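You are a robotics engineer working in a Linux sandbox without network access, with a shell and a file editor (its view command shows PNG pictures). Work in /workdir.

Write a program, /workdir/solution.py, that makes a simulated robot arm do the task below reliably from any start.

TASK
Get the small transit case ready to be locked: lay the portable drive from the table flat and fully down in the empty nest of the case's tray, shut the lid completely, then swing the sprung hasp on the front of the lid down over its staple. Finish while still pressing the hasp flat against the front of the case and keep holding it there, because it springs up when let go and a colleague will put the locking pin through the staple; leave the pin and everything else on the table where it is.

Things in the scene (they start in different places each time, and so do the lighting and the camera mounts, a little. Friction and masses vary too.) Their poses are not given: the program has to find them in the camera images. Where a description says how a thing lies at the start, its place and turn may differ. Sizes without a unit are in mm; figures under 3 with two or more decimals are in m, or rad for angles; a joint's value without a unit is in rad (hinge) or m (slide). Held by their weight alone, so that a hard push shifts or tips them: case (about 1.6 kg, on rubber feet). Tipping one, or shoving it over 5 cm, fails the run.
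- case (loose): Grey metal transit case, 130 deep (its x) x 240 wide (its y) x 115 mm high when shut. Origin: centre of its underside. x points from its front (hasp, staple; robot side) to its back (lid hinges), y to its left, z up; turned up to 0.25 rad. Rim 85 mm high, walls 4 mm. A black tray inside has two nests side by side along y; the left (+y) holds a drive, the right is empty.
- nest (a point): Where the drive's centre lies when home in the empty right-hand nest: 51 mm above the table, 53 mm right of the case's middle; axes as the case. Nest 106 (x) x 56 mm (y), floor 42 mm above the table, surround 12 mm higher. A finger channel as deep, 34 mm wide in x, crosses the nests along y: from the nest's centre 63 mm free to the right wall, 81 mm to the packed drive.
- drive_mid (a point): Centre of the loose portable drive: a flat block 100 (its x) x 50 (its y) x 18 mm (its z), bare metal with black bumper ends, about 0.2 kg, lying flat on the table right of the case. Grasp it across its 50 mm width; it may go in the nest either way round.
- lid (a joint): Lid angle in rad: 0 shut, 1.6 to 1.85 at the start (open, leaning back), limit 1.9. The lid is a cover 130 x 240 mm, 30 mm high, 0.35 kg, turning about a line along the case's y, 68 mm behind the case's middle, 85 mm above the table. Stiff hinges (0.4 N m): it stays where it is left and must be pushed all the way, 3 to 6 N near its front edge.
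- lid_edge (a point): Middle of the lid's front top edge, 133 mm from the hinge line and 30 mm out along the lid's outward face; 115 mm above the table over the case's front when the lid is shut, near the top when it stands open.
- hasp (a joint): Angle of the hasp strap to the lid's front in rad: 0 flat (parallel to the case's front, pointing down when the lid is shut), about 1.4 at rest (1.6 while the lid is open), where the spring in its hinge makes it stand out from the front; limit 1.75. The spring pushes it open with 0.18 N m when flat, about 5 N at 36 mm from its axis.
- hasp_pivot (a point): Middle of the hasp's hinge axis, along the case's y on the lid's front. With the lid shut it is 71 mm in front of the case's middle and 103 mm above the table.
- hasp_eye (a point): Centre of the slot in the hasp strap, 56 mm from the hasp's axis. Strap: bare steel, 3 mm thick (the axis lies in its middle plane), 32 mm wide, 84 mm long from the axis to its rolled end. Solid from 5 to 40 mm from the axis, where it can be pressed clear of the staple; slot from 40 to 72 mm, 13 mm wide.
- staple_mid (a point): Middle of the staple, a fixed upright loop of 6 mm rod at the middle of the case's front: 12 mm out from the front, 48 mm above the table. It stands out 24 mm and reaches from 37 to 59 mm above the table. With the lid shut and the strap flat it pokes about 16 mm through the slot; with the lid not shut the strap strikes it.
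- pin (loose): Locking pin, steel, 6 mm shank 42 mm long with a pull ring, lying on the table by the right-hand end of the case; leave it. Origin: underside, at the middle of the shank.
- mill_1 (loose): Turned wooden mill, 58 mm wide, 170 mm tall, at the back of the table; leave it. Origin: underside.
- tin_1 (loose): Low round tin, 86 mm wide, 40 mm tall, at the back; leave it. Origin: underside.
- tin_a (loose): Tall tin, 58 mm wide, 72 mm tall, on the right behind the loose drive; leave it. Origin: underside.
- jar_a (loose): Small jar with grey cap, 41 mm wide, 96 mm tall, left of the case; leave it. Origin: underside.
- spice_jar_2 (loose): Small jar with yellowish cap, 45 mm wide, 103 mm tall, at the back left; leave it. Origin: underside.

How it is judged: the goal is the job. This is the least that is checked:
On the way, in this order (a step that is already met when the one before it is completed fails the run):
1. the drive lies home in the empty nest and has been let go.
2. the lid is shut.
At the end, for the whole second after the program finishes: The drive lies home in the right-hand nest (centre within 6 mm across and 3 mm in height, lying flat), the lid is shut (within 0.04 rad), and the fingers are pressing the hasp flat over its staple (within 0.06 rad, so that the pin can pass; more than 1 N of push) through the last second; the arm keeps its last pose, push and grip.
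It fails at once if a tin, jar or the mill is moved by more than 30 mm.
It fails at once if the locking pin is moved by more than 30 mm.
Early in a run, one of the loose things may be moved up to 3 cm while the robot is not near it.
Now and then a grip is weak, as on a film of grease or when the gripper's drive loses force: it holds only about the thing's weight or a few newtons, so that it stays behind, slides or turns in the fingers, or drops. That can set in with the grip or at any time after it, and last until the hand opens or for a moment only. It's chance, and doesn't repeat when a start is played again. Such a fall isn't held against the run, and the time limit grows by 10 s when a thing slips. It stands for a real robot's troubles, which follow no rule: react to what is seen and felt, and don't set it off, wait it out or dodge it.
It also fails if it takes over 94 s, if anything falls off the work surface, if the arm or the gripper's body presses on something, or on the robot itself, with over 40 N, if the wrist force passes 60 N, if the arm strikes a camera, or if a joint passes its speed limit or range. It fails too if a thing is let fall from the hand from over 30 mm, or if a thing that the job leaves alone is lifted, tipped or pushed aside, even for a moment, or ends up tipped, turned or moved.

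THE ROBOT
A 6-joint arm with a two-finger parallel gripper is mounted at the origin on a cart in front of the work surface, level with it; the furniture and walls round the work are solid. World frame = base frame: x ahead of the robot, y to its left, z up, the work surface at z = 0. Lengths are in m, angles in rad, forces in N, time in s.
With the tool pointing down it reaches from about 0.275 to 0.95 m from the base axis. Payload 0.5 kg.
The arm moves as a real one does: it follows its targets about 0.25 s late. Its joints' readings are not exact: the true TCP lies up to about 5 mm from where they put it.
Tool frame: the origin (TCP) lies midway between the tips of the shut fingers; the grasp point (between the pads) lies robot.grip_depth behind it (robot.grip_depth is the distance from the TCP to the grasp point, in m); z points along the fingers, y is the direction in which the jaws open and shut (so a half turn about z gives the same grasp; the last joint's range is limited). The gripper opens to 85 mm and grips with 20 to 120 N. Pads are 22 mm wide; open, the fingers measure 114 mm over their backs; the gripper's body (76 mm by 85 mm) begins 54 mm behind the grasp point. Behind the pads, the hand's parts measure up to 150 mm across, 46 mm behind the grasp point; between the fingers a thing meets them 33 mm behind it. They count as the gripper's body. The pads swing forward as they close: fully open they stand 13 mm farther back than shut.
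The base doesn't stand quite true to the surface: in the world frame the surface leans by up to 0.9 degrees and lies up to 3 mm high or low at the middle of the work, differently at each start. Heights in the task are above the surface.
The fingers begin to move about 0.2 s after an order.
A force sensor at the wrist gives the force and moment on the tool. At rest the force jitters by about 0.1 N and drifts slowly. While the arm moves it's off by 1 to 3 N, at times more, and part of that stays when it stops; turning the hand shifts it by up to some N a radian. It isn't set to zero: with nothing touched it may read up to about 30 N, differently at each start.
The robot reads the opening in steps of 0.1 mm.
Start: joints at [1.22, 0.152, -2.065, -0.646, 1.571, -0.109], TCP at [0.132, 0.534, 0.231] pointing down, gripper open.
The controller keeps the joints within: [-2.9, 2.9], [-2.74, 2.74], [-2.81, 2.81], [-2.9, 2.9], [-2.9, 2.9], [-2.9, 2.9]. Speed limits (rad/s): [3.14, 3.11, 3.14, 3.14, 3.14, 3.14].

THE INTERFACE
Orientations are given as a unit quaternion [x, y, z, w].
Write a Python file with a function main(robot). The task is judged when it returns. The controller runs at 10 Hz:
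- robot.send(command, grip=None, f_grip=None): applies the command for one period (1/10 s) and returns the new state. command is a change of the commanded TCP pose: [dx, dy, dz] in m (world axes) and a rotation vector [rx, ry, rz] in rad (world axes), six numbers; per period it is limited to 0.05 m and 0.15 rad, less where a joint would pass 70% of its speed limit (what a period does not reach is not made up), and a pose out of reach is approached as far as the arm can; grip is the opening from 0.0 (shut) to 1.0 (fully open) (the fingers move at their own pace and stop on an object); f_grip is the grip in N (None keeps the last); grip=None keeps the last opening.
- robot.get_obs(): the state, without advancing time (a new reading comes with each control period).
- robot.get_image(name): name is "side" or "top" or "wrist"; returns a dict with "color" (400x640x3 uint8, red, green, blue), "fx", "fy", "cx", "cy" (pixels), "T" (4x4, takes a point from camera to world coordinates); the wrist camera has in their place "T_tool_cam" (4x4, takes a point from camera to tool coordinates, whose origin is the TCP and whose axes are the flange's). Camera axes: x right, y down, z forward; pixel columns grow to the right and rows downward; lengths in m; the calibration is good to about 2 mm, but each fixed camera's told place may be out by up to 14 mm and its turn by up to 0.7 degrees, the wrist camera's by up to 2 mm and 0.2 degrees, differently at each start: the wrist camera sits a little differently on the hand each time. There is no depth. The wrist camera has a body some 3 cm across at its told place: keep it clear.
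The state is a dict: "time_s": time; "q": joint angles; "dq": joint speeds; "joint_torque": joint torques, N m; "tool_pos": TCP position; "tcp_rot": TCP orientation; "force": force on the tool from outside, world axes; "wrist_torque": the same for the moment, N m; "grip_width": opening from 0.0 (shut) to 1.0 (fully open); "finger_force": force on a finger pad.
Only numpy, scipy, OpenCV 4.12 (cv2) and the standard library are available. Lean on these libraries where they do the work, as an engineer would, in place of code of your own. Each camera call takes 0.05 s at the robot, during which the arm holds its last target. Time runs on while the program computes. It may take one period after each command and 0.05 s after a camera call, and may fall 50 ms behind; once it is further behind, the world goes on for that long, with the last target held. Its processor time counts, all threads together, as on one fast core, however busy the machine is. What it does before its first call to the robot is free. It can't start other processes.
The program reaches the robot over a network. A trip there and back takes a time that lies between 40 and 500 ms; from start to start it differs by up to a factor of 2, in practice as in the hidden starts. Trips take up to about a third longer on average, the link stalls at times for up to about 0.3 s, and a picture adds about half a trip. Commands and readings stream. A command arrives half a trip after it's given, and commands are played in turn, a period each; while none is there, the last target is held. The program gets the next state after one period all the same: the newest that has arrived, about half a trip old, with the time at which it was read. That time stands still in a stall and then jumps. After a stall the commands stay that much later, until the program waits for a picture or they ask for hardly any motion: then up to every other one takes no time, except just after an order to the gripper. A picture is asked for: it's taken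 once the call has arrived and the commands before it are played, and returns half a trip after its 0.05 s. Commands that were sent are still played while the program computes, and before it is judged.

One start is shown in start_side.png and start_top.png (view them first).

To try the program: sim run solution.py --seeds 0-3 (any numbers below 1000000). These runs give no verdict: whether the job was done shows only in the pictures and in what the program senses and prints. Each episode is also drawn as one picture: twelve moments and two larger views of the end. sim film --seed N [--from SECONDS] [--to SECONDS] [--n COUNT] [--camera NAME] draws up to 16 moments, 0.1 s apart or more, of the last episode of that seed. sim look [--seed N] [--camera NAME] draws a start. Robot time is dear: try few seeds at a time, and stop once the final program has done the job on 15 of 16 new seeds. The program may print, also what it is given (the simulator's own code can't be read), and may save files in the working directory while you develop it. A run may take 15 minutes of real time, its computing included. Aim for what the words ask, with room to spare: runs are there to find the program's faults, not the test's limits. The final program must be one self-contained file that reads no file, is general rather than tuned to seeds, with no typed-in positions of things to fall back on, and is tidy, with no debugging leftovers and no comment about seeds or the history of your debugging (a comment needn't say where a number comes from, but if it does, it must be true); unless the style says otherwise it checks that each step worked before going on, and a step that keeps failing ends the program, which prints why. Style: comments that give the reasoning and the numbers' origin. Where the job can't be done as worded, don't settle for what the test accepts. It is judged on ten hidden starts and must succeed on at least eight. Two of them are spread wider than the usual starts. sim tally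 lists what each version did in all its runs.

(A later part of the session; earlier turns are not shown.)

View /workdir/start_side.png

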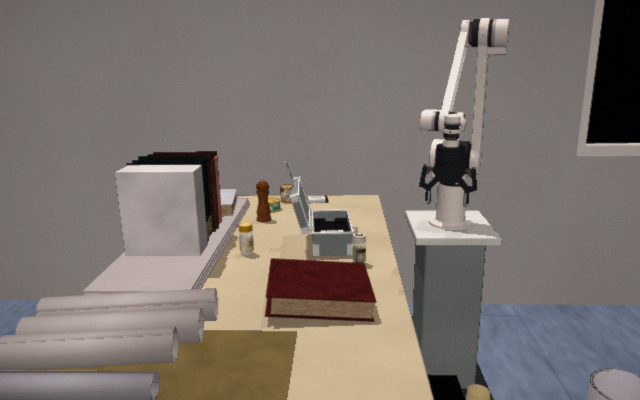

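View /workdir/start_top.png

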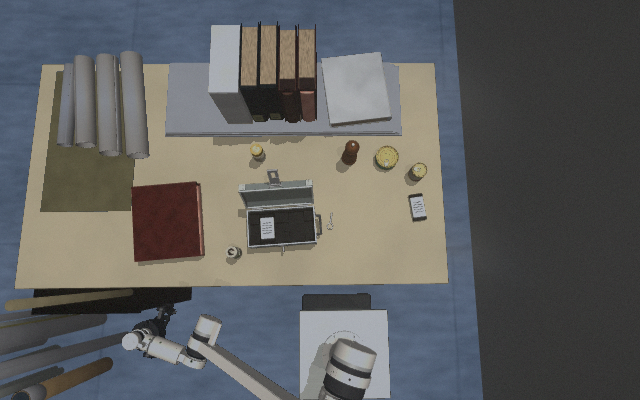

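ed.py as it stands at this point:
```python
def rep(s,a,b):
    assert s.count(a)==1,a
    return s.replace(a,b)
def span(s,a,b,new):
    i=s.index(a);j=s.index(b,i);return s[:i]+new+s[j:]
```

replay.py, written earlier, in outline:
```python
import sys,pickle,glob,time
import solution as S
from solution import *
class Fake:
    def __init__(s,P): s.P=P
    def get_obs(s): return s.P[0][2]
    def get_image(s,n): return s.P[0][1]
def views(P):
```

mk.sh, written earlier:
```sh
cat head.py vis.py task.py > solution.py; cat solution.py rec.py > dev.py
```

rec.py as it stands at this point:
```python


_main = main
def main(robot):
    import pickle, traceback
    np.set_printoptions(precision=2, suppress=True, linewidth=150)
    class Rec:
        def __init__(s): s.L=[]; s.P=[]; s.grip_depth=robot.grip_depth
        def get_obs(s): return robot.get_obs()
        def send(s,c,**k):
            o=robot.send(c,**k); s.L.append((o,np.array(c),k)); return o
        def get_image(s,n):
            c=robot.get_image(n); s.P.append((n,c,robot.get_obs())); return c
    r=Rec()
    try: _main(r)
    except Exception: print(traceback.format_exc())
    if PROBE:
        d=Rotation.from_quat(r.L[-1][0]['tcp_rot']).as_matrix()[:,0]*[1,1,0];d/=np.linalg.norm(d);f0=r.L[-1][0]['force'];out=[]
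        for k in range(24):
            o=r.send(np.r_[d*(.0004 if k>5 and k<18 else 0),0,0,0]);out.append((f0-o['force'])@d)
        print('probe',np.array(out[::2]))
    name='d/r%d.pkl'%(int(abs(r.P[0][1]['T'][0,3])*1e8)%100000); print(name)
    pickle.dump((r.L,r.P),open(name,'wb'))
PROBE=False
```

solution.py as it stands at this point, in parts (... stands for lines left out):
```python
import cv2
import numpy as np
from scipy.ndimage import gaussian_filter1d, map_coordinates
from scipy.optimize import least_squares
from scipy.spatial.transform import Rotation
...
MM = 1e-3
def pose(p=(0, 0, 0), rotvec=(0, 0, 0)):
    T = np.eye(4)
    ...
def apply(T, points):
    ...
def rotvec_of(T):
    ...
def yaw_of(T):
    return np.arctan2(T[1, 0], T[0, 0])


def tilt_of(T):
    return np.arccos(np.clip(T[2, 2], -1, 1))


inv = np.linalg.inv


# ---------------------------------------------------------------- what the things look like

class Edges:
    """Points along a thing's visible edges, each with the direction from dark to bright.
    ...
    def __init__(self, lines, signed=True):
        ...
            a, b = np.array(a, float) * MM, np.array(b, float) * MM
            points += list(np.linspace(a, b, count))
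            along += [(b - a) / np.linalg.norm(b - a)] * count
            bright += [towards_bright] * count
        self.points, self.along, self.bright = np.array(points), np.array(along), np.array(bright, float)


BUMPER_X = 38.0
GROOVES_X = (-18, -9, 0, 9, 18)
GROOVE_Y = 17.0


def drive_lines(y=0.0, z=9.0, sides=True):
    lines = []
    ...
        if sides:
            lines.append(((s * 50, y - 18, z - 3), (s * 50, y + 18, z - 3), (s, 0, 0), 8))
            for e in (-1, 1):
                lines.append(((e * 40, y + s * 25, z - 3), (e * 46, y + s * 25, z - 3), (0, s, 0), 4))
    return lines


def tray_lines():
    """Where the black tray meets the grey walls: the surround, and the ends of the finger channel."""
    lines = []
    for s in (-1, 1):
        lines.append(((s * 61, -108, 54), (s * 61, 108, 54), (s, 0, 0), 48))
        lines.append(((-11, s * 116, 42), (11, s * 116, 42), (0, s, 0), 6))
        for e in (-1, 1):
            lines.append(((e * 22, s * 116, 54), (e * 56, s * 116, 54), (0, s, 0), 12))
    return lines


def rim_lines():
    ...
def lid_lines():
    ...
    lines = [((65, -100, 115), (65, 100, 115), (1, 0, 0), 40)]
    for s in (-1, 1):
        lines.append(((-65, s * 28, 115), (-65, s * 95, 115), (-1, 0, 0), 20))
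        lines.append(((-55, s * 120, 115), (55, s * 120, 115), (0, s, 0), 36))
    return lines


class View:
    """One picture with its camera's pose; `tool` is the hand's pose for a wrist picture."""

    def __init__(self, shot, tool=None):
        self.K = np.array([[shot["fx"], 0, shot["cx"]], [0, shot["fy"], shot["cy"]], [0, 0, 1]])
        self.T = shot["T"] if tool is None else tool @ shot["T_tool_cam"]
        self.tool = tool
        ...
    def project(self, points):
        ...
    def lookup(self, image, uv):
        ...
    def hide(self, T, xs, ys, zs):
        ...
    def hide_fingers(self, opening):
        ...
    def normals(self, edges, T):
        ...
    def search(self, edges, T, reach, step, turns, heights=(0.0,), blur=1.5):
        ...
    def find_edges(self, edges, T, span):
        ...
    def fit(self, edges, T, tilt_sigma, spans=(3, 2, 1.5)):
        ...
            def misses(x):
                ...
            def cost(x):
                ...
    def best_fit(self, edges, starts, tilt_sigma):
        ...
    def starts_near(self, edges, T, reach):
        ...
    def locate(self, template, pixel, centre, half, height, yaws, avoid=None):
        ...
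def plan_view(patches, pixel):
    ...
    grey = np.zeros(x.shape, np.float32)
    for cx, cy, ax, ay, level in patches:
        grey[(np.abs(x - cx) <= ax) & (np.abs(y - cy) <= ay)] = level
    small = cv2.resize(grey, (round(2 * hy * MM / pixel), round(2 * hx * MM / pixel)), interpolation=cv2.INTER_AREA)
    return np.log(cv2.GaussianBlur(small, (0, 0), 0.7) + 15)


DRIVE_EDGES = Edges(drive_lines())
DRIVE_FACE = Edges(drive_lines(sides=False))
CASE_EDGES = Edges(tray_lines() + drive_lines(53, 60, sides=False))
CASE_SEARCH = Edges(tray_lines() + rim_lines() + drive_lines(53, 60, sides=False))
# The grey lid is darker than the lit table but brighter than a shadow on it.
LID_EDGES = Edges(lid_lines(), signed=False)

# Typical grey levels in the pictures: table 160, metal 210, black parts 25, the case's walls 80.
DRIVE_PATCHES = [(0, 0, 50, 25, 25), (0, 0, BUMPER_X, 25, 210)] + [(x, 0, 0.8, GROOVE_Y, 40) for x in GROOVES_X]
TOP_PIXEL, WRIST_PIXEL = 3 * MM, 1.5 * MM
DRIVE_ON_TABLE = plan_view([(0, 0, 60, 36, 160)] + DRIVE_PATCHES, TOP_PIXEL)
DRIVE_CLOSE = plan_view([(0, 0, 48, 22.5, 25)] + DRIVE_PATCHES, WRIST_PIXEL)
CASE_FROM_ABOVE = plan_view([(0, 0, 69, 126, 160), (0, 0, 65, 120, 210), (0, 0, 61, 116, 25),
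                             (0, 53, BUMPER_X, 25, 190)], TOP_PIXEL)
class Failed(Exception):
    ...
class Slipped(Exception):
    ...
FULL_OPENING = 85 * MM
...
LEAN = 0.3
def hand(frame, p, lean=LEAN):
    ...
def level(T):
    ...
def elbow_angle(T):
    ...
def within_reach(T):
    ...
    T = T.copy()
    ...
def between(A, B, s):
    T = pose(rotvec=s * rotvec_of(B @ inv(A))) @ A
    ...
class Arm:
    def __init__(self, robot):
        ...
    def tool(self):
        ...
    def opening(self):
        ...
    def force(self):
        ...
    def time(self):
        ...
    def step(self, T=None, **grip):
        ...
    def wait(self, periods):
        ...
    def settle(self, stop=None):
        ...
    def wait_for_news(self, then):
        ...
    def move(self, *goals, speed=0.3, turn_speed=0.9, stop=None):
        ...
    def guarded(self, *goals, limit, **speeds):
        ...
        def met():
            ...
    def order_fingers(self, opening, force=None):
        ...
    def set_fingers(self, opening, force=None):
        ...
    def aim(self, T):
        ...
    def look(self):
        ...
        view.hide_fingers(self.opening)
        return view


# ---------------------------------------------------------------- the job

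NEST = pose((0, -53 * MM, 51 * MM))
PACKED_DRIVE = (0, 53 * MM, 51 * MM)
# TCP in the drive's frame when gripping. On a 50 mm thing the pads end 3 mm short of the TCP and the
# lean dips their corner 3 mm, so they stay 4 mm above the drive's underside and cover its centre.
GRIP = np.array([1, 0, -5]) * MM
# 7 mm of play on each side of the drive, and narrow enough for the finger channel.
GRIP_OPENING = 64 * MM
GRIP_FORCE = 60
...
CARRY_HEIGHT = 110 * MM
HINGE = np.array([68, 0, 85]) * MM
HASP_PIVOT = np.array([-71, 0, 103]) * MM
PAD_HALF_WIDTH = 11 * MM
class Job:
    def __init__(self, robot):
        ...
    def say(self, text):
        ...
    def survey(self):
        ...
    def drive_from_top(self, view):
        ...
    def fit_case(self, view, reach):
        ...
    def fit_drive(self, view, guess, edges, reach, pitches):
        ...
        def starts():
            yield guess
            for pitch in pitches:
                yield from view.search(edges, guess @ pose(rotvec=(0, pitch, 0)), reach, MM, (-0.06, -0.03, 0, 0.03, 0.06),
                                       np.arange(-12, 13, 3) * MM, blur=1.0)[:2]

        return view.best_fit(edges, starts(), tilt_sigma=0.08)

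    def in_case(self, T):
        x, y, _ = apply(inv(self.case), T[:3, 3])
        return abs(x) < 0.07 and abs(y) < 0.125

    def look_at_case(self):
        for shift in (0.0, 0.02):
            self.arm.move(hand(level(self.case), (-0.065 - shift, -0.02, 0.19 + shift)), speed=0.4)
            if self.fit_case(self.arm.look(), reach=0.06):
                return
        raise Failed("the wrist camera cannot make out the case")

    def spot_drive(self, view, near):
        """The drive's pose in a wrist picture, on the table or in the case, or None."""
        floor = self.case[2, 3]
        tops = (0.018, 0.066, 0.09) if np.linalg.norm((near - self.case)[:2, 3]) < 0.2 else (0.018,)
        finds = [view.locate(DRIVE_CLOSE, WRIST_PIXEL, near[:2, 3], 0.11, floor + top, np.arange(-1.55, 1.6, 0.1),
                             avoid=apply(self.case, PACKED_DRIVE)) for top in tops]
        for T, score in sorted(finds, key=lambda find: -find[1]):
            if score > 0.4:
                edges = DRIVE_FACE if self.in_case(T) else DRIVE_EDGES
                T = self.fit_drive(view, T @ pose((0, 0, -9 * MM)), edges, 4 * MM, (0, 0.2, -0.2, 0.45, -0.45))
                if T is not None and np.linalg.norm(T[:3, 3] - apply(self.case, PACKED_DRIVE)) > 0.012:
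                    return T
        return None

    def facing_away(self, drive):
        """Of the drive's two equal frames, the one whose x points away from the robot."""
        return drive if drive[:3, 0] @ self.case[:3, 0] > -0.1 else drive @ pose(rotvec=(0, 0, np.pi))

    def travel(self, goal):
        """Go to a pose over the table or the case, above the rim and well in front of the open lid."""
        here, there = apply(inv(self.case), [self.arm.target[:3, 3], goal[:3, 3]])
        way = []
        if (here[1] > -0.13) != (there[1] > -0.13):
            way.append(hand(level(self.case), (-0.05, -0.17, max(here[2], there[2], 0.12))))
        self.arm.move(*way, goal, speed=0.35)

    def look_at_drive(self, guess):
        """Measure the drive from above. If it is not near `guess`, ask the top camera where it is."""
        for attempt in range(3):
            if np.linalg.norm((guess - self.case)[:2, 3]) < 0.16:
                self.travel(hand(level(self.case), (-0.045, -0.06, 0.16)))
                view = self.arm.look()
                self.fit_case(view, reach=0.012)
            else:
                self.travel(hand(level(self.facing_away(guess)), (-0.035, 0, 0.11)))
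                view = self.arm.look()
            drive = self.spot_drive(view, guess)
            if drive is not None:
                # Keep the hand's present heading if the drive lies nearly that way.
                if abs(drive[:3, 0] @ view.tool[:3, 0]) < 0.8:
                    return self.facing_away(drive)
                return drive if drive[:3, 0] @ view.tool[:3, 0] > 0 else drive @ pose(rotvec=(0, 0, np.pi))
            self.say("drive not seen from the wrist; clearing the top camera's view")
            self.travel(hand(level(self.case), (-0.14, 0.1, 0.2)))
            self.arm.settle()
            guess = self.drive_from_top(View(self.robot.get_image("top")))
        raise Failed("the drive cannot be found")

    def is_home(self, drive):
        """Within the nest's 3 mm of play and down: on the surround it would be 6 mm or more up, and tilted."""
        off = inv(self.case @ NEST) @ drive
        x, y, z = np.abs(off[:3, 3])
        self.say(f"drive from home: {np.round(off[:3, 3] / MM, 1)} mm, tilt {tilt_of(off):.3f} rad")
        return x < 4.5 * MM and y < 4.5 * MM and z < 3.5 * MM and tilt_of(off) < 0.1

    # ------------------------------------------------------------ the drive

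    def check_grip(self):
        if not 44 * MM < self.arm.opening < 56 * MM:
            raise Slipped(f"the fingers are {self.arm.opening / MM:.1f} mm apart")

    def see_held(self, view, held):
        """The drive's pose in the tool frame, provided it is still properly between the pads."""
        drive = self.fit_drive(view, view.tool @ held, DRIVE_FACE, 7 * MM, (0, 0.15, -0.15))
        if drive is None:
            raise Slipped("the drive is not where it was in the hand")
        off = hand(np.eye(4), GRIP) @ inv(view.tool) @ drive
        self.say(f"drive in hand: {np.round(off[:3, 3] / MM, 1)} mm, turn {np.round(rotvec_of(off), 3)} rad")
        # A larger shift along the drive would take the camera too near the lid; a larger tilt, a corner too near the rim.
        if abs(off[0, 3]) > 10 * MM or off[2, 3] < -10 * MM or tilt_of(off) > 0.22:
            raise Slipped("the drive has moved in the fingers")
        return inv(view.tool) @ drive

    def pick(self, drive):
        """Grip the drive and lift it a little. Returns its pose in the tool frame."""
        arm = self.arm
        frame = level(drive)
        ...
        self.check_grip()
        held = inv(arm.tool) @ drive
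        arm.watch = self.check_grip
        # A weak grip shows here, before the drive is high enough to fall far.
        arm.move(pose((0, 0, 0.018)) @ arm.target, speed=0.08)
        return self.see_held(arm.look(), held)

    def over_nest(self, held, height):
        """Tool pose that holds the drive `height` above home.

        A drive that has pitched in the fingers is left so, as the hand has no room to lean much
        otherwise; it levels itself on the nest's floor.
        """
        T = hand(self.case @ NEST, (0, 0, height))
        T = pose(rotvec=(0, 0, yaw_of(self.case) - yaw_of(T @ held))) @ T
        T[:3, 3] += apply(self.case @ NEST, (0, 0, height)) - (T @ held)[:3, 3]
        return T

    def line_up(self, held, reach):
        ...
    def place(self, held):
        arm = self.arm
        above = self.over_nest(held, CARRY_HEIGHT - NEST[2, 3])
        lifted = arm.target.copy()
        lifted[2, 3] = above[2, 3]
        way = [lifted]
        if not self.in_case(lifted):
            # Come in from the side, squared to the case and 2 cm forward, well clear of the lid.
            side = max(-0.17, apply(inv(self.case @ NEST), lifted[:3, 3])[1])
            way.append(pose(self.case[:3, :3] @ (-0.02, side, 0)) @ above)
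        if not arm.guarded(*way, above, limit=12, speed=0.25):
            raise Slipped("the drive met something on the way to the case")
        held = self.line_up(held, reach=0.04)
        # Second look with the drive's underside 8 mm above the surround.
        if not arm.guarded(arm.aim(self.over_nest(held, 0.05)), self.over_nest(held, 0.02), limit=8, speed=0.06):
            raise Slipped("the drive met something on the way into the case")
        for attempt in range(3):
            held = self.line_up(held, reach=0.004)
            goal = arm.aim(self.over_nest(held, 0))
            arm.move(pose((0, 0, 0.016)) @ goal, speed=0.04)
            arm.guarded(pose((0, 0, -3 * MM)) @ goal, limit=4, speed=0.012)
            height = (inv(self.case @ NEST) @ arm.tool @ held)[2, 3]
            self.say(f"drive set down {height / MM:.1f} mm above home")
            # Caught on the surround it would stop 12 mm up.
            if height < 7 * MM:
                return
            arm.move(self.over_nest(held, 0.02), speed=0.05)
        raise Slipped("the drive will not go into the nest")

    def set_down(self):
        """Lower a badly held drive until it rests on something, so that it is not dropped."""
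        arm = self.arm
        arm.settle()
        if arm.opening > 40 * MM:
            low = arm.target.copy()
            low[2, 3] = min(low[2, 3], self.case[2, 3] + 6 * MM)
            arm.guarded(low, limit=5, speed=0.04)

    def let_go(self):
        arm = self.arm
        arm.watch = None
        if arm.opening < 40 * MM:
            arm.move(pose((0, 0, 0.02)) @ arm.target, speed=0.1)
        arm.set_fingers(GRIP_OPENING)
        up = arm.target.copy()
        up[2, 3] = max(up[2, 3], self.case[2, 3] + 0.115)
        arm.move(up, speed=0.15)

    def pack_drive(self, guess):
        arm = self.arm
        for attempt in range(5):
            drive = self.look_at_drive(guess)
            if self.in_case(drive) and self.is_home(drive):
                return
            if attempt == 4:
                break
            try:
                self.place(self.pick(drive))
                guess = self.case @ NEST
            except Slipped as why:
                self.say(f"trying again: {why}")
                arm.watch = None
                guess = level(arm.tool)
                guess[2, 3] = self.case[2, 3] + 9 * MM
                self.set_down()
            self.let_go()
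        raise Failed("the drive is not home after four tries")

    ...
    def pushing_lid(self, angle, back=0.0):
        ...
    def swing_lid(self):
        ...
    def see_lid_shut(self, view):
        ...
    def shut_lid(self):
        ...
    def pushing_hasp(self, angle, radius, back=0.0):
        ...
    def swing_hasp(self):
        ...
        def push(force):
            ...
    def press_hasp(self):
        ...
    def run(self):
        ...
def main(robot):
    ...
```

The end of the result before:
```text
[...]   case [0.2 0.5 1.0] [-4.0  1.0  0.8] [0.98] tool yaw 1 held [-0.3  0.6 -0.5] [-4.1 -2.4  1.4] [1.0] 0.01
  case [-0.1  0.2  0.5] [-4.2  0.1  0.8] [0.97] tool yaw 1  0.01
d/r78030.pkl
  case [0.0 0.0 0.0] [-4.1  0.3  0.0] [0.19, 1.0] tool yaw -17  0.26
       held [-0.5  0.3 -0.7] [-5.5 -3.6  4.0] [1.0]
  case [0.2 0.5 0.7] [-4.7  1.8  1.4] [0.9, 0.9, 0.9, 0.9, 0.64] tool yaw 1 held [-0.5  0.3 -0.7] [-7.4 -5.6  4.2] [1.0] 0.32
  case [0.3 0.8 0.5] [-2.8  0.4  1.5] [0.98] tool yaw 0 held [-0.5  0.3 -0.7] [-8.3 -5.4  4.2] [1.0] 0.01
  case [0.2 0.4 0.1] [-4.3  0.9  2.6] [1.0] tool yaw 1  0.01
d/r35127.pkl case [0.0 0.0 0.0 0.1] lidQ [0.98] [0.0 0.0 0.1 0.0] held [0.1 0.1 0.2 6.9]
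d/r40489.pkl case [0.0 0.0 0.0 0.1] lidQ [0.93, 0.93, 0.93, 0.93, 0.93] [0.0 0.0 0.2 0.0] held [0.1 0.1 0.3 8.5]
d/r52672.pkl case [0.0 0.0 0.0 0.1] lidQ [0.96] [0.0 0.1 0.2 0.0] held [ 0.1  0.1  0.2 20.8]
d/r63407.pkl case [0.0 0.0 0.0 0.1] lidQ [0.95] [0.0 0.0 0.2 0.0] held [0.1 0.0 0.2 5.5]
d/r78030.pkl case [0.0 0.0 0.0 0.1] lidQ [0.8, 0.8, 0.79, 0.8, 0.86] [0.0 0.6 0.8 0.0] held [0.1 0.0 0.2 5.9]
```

```bash
cd /workdir; time (for s in $(seq 24 123); do sim look --seed $s --camera top | cut -d' ' -f2; done > looks.txt)
cat > t5.py <<'E'
from solution import *
import pickle
np.set_printoptions(precision=3,suppress=True,linewidth=160)
D=pickle.load(open('d/p0.pkl','rb'));R=[]
for i,f in enumerate(open('looks.txt').read().split()):
    c=dict(D['top']);im=cv2.imread(f);c['color']=im[:,:,::-1].copy();v=View(c)
    C,a=v.locate(CASE_FROM_ABOVE,TOP_PIXEL,(.55,0),.42,.075,np.arange(-.4,.41,.05))
    Dr,b=v.locate(DRIVE_ON_TABLE,TOP_PIXEL,apply(C,(0,-.25,0)),.4,.018,np.arange(-1.55,1.6,.1),avoid=apply(C,(0,.053,0)))
    # plan view at the tall tin's top
    px=.002;M=Dr@pose((-.16,-.16,.05))@np.array([[0,px,0],[px,0,0],[0,0,0],[0,0,1]])
    pl=cv2.warpPerspective(im,v.K@inv(v.T)[:3]@M,(160,160),flags=cv2.WARP_INVERSE_MAP|1)
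    cv2.rectangle(pl,(80-36,80-20),(80+36,80+3),(0,0,255));cv2.putText(pl,str(i+24),(2,12),0,.4,(255,0,0))
    R.append((pl,a,b,*C[:2,3],yaw_of(C),*Dr[:2,3],*(inv(C)@Dr)[:2,3]))
A=np.array([r[1:] for r in R]);print(A.min(0),A.max(0),sep='\n');print(A.argmin(0)+24,A.argmax(0)+24)
cv2.imwrite('m.png',np.vstack([np.hstack([r[0] for r in R[i:i+10]]) for i in range(0,100,10)]))
E
python3 t5.py
```

View /workdir/m.png

```text
[ 0.774  0.852  0.476 -0.001 -0.25   0.346 -0.329 -0.228 -0.537]
[ 0.966  0.969  0.625  0.282  0.25   0.651 -0.107  0.119 -0.191]
[31 25 78 31 40 42 36 97 84] [ 76  50 113  84  44  30 101  52  42]

real	3m1.238s
user	0m2.408s
sys	0m0.721s
```

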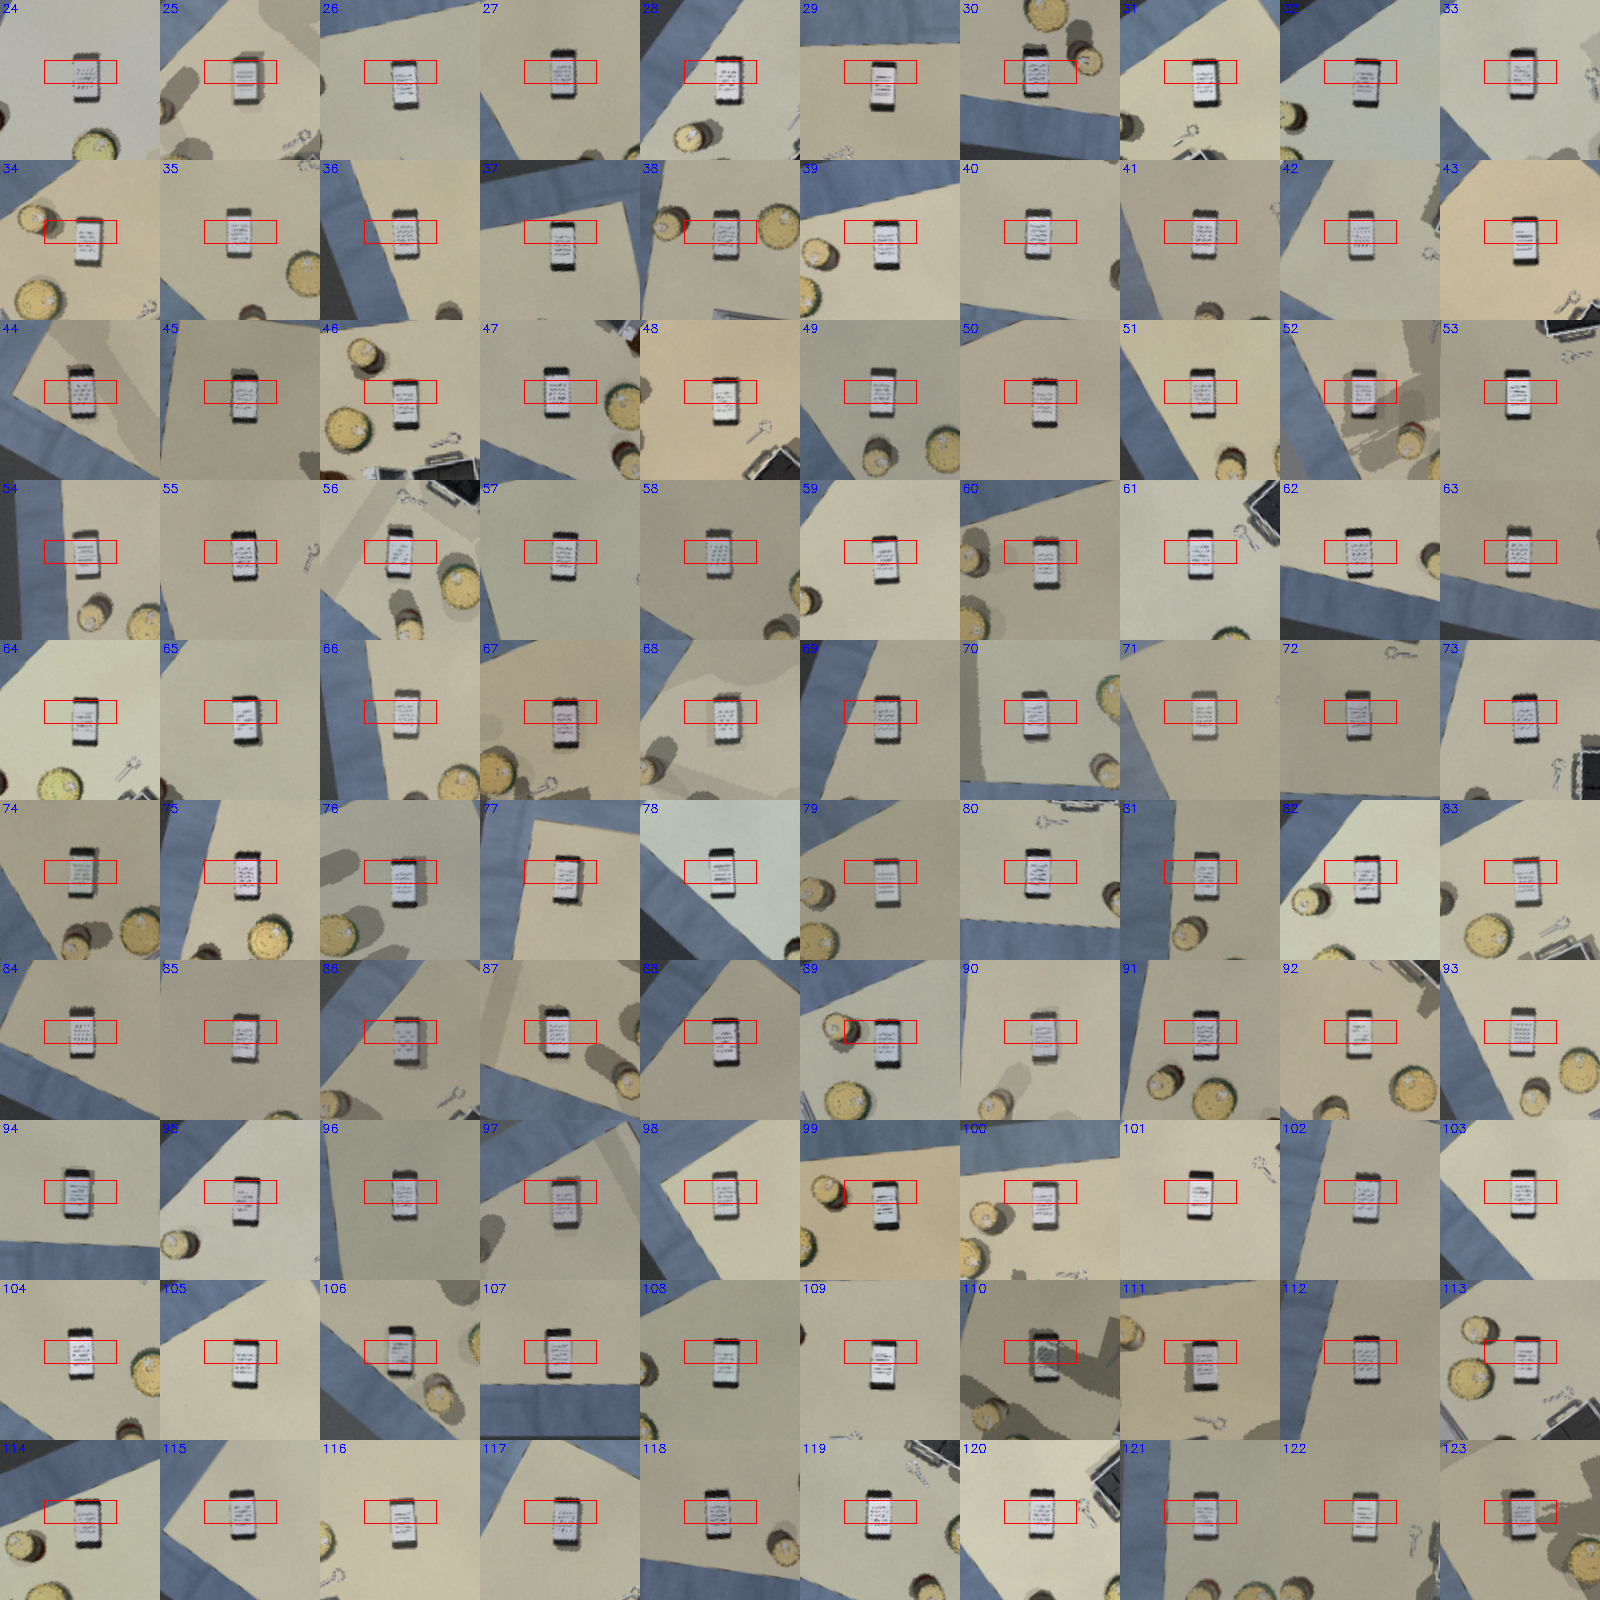

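```bash
cd /workdir; python3 - <<'E'
from ed import *
s=open('vis.py').read()
s=span(s,'BUMPER_X = 38.0','def tray_lines','''# The drive's markings, in mm, measured in wrist pictures against its stated outer size.
BUMPER_X = 38.0
GROOVES_X = (-18, -9, 0, 9, 18)
GROOVE_Y = 17.0


def bumper_lines(y=0, z=9):
    """Where the bright metal of a drive's top meets its black ends."""
    return [((s * BUMPER_X, y - 18, z), (s * BUMPER_X, y + 18, z), (-s, 0, 0), 14) for s in (-1, 1)]


def groove_lines(y=0, z=9):
    """Both sides and both ends of the five dark grooves across a drive's top."""
    lines = []
    for s in (-1, 1):
        for x in GROOVES_X:
            lines.append(((x + s * 0.8, y - 14, z), (x + s * 0.8, y + 14, z), (s, 0, 0), 5))
            lines.append(((x - 0.1, y + s * GROOVE_Y, z), (x + 0.1, y + s * GROOVE_Y, z), (0, s, 0), 2))
    return lines


def outline_lines():
    """Outline of the drive's black ends, which shows against the table but not against the tray."""
    lines = []
    for s in (-1, 1):
        lines.append(((s * 50, -18, 6), (s * 50, 18, 6), (s, 0, 0), 8))
        for e in (-1, 1):
            lines.append(((e * 40, s * 25, 6), (e * 46, s * 25, 6), (0, s, 0), 4))
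    return lines


''')
s=rep(s,'class View:','''def circle_lines(radius):
    lines = []
    for angle in np.linspace(0, 2 * np.pi, 32, endpoint=False):
        out, along = np.array([np.cos(angle), np.sin(angle), 0]), np.array([-np.sin(angle), np.cos(angle), 0])
        lines.append((radius * out - along, radius * out + along, out, 2))
    return lines


class View:''')
s=span(s,'DRIVE_EDGES = ','# The grey lid','''DRIVE_FACE = Edges(bumper_lines() + groove_lines())
DRIVE_EDGES = Edges(bumper_lines() + groove_lines() + outline_lines())
PACKED_LINES = bumper_lines(53, 60) + groove_lines(53, 60)
CASE_EDGES = Edges(tray_lines() + PACKED_LINES)
CASE_SEARCH = Edges(tray_lines() + rim_lines() + PACKED_LINES)
TIN_RADIUS, TIN_HEIGHT = 29 * MM, 72 * MM
TIN_TOP = Edges(circle_lines(TIN_RADIUS / MM), signed=False)
''')
open('vis.py','w').write(s)
E
cat head.py vis.py task.py > solution.py
cat > p2.py <<'E'
from solution import *
import pickle
def main(robot):
    J=Job(robot);d=J.survey();J.arm.order_fingers(GRIP_OPENING,60);J.look_at_case();d=J.look_at_drive(d)
    c=robot.get_image('wrist');print(d,J.case);pickle.dump((c,robot.get_obs(),d,J.case),open('d/tin%d.pkl'%(d[0,3]*1e4),'wb'))
E
sed '1d' p2.py | cat solution.py - > p2s.py; sim run p2s.py --seeds 89 | tail -3;  sim run p2s.py --seeds 30 | tail -3; ls d
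```

```text
     [ 0.00000000e+00  0.00000000e+00  0.00000000e+00  1.00000000e+00]]
seed 89 drawn, picture: /workdir/pics/film_12_89.png
1 run
     [ 0.          0.          0.          1.        ]]
seed 30 drawn, picture: /workdir/pics/film_13_30.png
1 run
p0.pkl
p1.pkl
r35127.pkl
r40489.pkl
r52672.pkl
r63407.pkl
r78030.pkl
tin5866.pkl
tin6550.pkl
```

```bash
cd /workdir; cat > t6.py <<'E'
from replay import *
C=[]
for f in glob.glob('d/tin*.pkl'):
    c,o,d,case=pickle.load(open(f,'rb'));C.append((next(views([('wrist',c,o)]))[0],d,c['color']))
for f in sorted(glob.glob('d/r*.pkl')):
    L,P=pickle.load(open(f,'rb'));J=Job(Fake(P));g=J.survey();v=list(views(P))[1][0];C.append((v,J.spot_drive(v,g),P[2][1]['color']))
ims=[]
for v,d,im in C:
    t=time.time();Q.clear();im=im[:,:,::-1].copy();fr=level(d)@pose((0,0,TIN_HEIGHT-.009))
    for s in (-1,1):
        T=v.search(TIN_TOP,fr@pose((0,s*.085,0)),.045,.002,(0,),blur=1.2)[0]
        T,q=v.fit(TIN_TOP,T,.002);print((inv(fr)@T)[:3,3]*1e3,round(q,2),end=' ')
        for u in v.project(apply(T,TIN_TOP.points)):cv2.circle(im,tuple(u.astype(int)),1,(0,0,255),-1)
    print(time.time()-t);ims.append(im)
cv2.imwrite('m.png',np.vstack([np.hstack(ims[i:i+3]) for i in (0,3)]))
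E
python3 t6.py
```

View /workdir/m.png

```text
[ -29.4 -101.1   -2.6] 0.69 [ 5.4 64.5  0.0] 0.0 0.04501199722290039
[ 27.6 -58.0   0.0] 0.0 [-32.2  80.5  -8.0] 0.86 0.033379316329956055
[  -7.2 -112.7    0.0] 0.0 [-8.0 23.3  0.0] 0.0 0.031854867935180664
[  40.1 -101.1    7.8] 0.23 [-23.7 117.2   0.0] 0.0 0.04099154472351074
[   1.3 -119.4    0.0] 0.0 [ 47.1 100.3   0.0] 0.0 0.026956558227539062
[-14.2 -25.8   0.0] 0.0 [-0.6 43.1  0.0] 0.0 0.03556180000305176
[ -8.3 -26.0   0.0] 0.0 [-3.7 55.3  0.0] 0.0 0.027292966842651367
```

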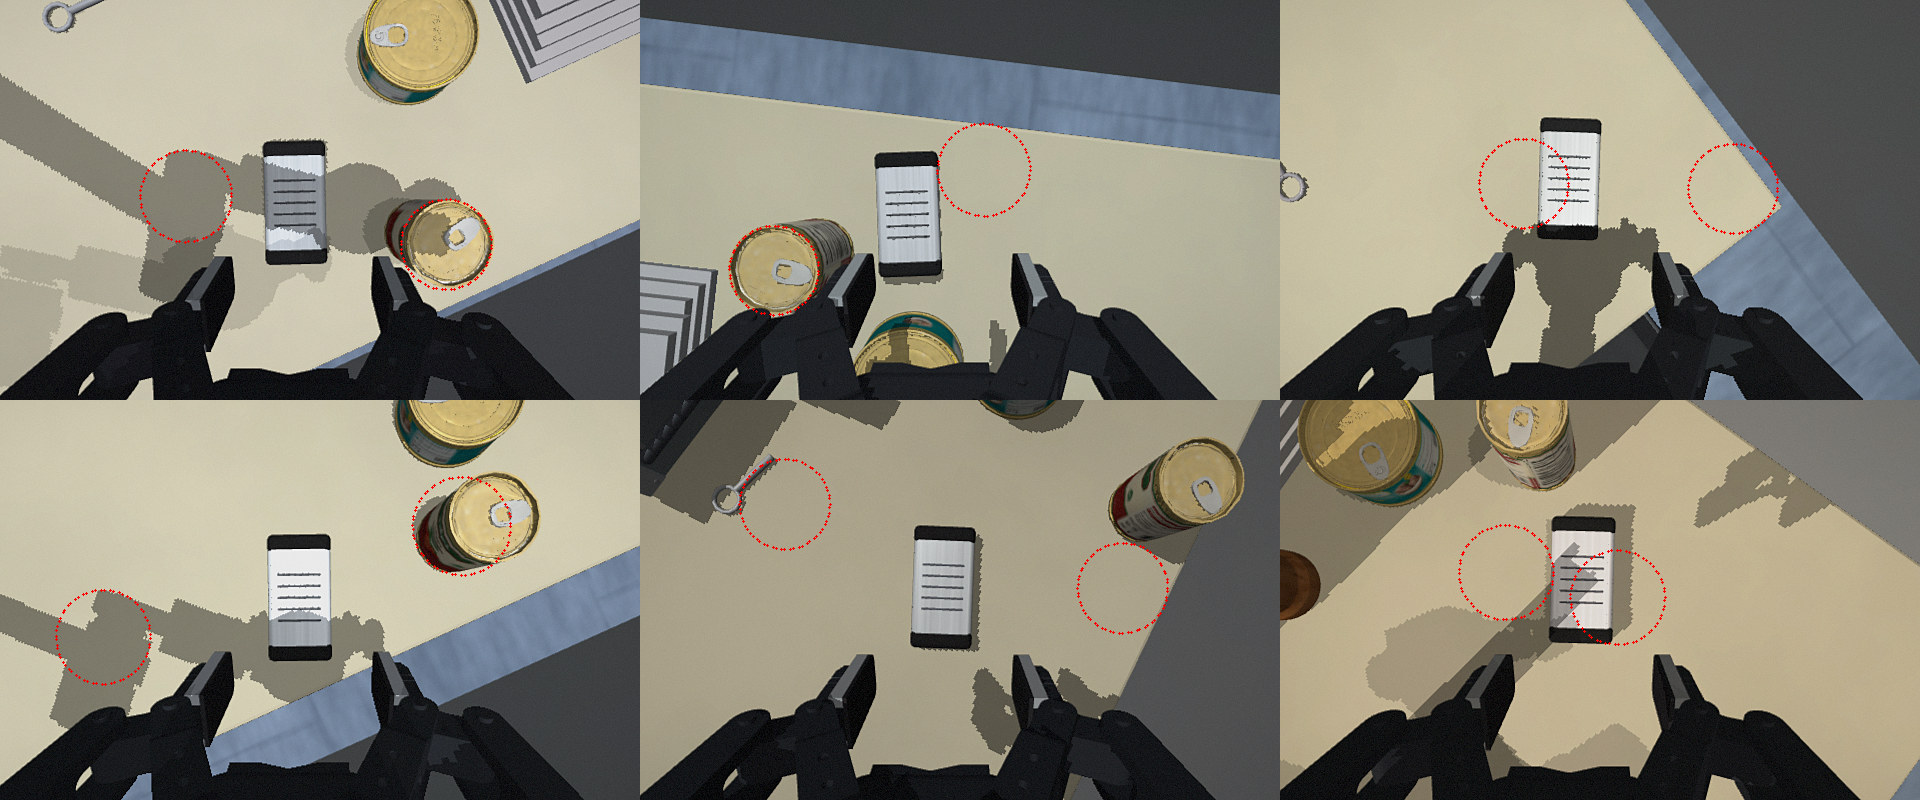

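```bash
cd /workdir; python3 - <<'E'
from ed import *
s=open('task.py').read()
s=span(s,'    def facing_away(','    def is_home(','''    def facing_away(self, drive):
        """Of the drive's two equal frames, the one whose x points away from the robot."""
        return drive if drive[:3, 0] @ self.case[:3, 0] > -0.1 else drive @ HALF_TURN

    def travel(self, goal):
        """Go to a pose over the table or the case, above the rim and well in front of the open lid."""
        here, there = apply(inv(self.case), [self.arm.target[:3, 3], goal[:3, 3]])
        way = []
        if (here[1] > -0.13) != (there[1] > -0.13):
            way.append(hand(level(self.case), (-0.05, -0.17, max(here[2], there[2], 0.12))))
        elif abs(yaw_of(goal) - yaw_of(self.arm.target)) > 2.5:
            # A half turn must go by way of straight ahead, or the last joint meets its stop.
            way.append(hand(level(self.case), (here + there) / 2))
        self.arm.move(*way, goal, speed=0.35)

    def look_at_drive(self, guess):
        """Measure the drive from above; returns its pose and the picture. If it is not near `guess`, ask the top camera."""
        for attempt in range(3):
            if self.near_case(guess, 0.05):
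                self.travel(hand(level(self.case), (-0.055, -0.06, 0.16)))
                view = self.arm.look()
                self.fit_case(view, reach=0.012)
            else:
                self.travel(hand(level(self.facing_away(guess)), (-0.035, 0, 0.11)))
                view = self.arm.look()
            drive = self.spot_drive(view, guess)
            if drive is not None:
                return self.facing_away(drive), view
            self.say("drive not seen from the wrist; clearing the top camera's view")
            self.travel(hand(level(self.case), (-0.14, 0.1, 0.2)))
            self.arm.settle()
            guess = self.drive_from_top(View(self.robot.get_image("top")))
        raise Failed("the drive cannot be found")

    def clear_of_tin(self, view, drive):
        """The drive's frame to grip in, turned round if that keeps the hand further from the tall tin, and the room left.

        Opened for the drive, the knuckles stand 66 mm out from the middle and reach below the tin's top.
        The lean puts them to one side of the drive's centre, from 2 to 36 mm.
        """
        def room(frame, tin):
            x, y, _ = apply(inv(level(frame)), tin)
            return np.hypot(max(x + 0.002, -0.036 - x, 0), max(abs(y) - 0.066, 0)) - TIN_RADIUS

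        for side in (-1, 1):
            beside = level(drive) @ pose((0, side * 0.095, TIN_HEIGHT - 9 * MM))
            tin = view.search(TIN_TOP, beside, 0.05, 2 * MM, (0,), blur=1.2)[0]
            if view.fit(TIN_TOP, tin, tilt_sigma=0.002)[1] > 0.5 and room(drive, tin[:3, 3]) < 0.015:
                frames = [drive]
                # The last joint turns by the hand's heading relative to the arm's, and stops at 2.9 rad.
                if abs(yaw_of(drive @ HALF_TURN) - np.arctan2(drive[1, 3], drive[0, 3])) < 2.5:
                    frames.append(drive @ HALF_TURN)
                best = max(frames, key=lambda frame: room(frame, tin[:3, 3]))
                self.say(f"tall tin beside the drive: {room(best, tin[:3, 3]) / MM:.0f} mm of room")
                return best, room(best, tin[:3, 3])
        return drive, np.inf

''')
s=span(s,'    def in_case(','    def look_at_case','''    def near_case(self, T, margin):
        """Whether T lies over the case or within `margin` of it."""
        x, y, _ = apply(inv(self.case), T[:3, 3])
        return abs(x) < 0.065 + margin and abs(y) < 0.12 + margin

    def in_case(self, T):
        return self.near_case(T, 0)

''')
s=rep(s,"if np.linalg.norm((near - self.case)[:2, 3]) < 0.2 else","if self.near_case(near, 0.1) else")
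s=rep(s,"z < 3.5 * MM and","z < 4 * MM and")
s=span(s,'    def check_grip(','    def see_held(','''    def check_grip(self):
        # The pads give a little, so the 50 mm drive reads as 48.
        if self.arm.opening < 44 * MM:
            raise Slipped("the drive has left the fingers")

''')
s=span(s,'    def pick(','    def over_nest(','''    def pick(self, drive, view):
        """Grip the drive and lift it a little. Returns its pose in the tool frame."""
        arm = self.arm
        drive, room = self.clear_of_tin(view, drive)
        frame = level(drive)
        grip = hand(frame, GRIP)
        above, speed = pose((0, 0, 0.035)) @ grip, 0.04
        if room < 0.015 or self.near_case(drive, 0.05) or abs(yaw_of(frame) - yaw_of(arm.target)) > 0.5:
            # Line up above the rim and the tins first.
            high = grip.copy()
            high[2, 3] = max(self.case[2, 3] + 0.095, grip[2, 3] + 0.02)
            self.travel(high)
            above = high if self.in_case(drive) else above
        if room < 0.015 or self.near_case(drive, 0.05):
            # Tight quarters: 4 mm of play a side, and slow enough for the force guard to stop in time.
            arm.order_fingers(58 * MM)
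            speed = 0.015
        if not arm.guarded(above, limit=10, speed=3 * speed):
            raise Slipped("the hand met something above the drive")
        if not arm.guarded(arm.aim(grip), limit=6, speed=speed) and arm.contact[2, 3] - grip[2, 3] > 8 * MM:
            raise Slipped("the fingers met something beside the drive")
        arm.set_fingers(0, GRIP_FORCE)
        self.check_grip()
        held = inv(arm.tool) @ drive
        arm.watch = self.check_grip
        # A weak grip shows here, before the drive is high enough to fall far.
        arm.move(pose((0, 0, 0.018)) @ arm.target, speed=0.08)
        view = arm.look()
        if arm.obs["finger_force"] < GRIP_FORCE / 2 or arm.opening > 53 * MM:
            raise Slipped(f"poor grip: {arm.obs['finger_force']:.0f} N at {arm.opening / MM:.0f} mm")
        return self.see_held(view, held)

''')
s=span(s,'        if not self.in_case(lifted):','        held = self.line_up(held, reach=0.04)','''        x, y, _ = apply(inv(self.case @ NEST), lifted[:3, 3])
        # Go round the front of the case: a drive that falls there misses the pin and can be gripped
        # again, which it could not be beside the case.
        if y < -0.1 and x > -0.14:
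            way.append(pose(self.case[:3, :3] @ (-0.14, min(max(y, -0.19), -0.1), 0)) @ above)
        if not self.near_case(lifted, 0.05) or y < -0.1:
            way.append(pose(self.case[:3, :3] @ (-0.13, 0, 0)) @ above)
        arm.move(*way, above, speed=0.3)
''')
s=rep(s,"            arm.guarded(low, limit=5, speed=0.04)","            arm.guarded(low, limit=4, speed=0.018)")
s=rep(s,'''            drive = self.look_at_drive(guess)
''','''            drive, view = self.look_at_drive(guess)
''')
s=rep(s,"self.pick(drive))","self.pick(drive, view))")
s=rep(s,"inv = np.linalg.inv","") if 0 else s
s=rep(s,"PACKED_DRIVE = (","HALF_TURN = pose(rotvec=(0, 0, np.pi))\nPACKED_DRIVE = (")
s=rep(s,'''        arm.set_fingers(GRIP_OPENING)
        up = arm.target.copy()
        up[2, 3] = max(up[2, 3], self.case[2, 3] + 0.115)
        arm.move(up, speed=0.15)
''','''        # Open only a little until the fingers are out from between whatever stands round them.
        arm.set_fingers(max(59 * MM, arm.opening + 3 * MM))
        up = arm.target.copy()
        up[2, 3] = max(up[2, 3], self.case[2, 3] + 0.115)
        arm.move(up, speed=0.15)
        arm.order_fingers(GRIP_OPENING)
''')
open('task.py','w').write(s)
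s=open('rec.py').read()
s=rep(s,"            o=robot.send(c,**k);","""            if DROP and s.L and not hasattr(s,'n') and s.L[-1][0]['finger_force']>30 and DROP(apply(inv(JOB[0].case),s.L[-1][0]['tool_pos'])): s.n=0; k=dict(grip=.62); print('inject',s.L[-1][0]['time_s'])
            if hasattr(s,'n'):
                s.n+=1
                if s.n==3: k=dict(grip=0)
            o=robot.send(c,**k);""")
s+="""JOB=[];_init=Job.__init__
def init(s,r): JOB.append(s);_init(s,r)
Job.__init__=init
DROP=None
"""
open('rec.py','w').write(s)
E
sh mk.sh; sim run dev.py --seeds 89; sim run dev.py --seeds 30
```

```text
seed 89: ran (58.71 s, 0.77 s of it while the program computed)
  peaks (forces smoothed over 0.04 s; joint_speed as a share of its limit): {'wrist_N': 18.42, 'joint_speed': 0.38}
  printed:
      6.9 s  tall tin beside the drive: 17 mm of room
     15.2 s  drive in hand: [ 0.7  0.9 -1.7] mm, turn [-0.01  0.02  0.  ] rad
     16.4 s  trying again: the drive has left the fingers
     25.6 s  drive in hand: [ 0.6  0.9 -0.8] mm, turn [-0.    0.01  0.  ] rad
     29.5 s  drive in hand: [ 0.7  0.9 -0.5] mm, turn [-0.01  0.01  0.  ] rad
     31.5 s  drive in hand: [ 0.7  0.9 -0.5] mm, turn [-0.01  0.01  0.  ] rad
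     34.1 s  drive set down 0.6 mm above home
     36.8 s  drive from home: [0.1 1.8 0.9] mm, tilt 0.015 rad
     47.4 s  lid stopped -1.7 mm above shut
     49.2 s  lid's front seen -0.7 mm above shut; case shifted 0.3, -0.5 mm, 0.001 rad
     57.3 s  hasp on its stop, -2.0 mm from where expected: 11.7 N, of which the spring takes about 5.4
     57.3 s  holding the hasp flat for the pin
    d/r17366.pkl
seed 89 drawn, picture: /workdir/pics/film_14_89.png
1 run
seed 30: ran (69.57 s, 0.98 s of it while the program computed)
  peaks (forces smoothed over 0.04 s; joint_speed as a share of its limit): {'wrist_N': 16.25, 'joint_speed': 0.33}
  printed:
      6.8 s  tall tin beside the drive: 6 mm of room
     17.2 s  trying again: the drive has left the fingers
     24.4 s  tall tin beside the drive: 8 mm of room
     35.0 s  drive in hand: [ 1.3  0.9 -0.6] mm, turn [-0.01  0.01  0.01] rad
     39.8 s  drive in hand: [ 1.4  0.9 -0.5] mm, turn [-0.01  0.01  0.  ] rad
     41.8 s  drive in hand: [ 1.4  0.9 -0.5] mm, turn [-0.01  0.01  0.  ] rad
     44.6 s  drive set down 0.4 mm above home
     47.4 s  drive from home: [1.6 0.1 1.2] mm, tilt 0.023 rad
     57.7 s  lid stopped 0.0 mm above shut
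     59.5 s  lid's front seen -2.1 mm above shut; case shifted -2.3, -0.4 mm, -0.018 rad
     68.1 s  hasp on its stop, -1.1 mm from where expected: 10.2 N, of which the spring takes about 4.7
     68.1 s  holding the hasp flat for the pin
    d/r56399.pkl
seed 30 drawn, picture: /workdir/pics/film_15_30.png
1 run
```

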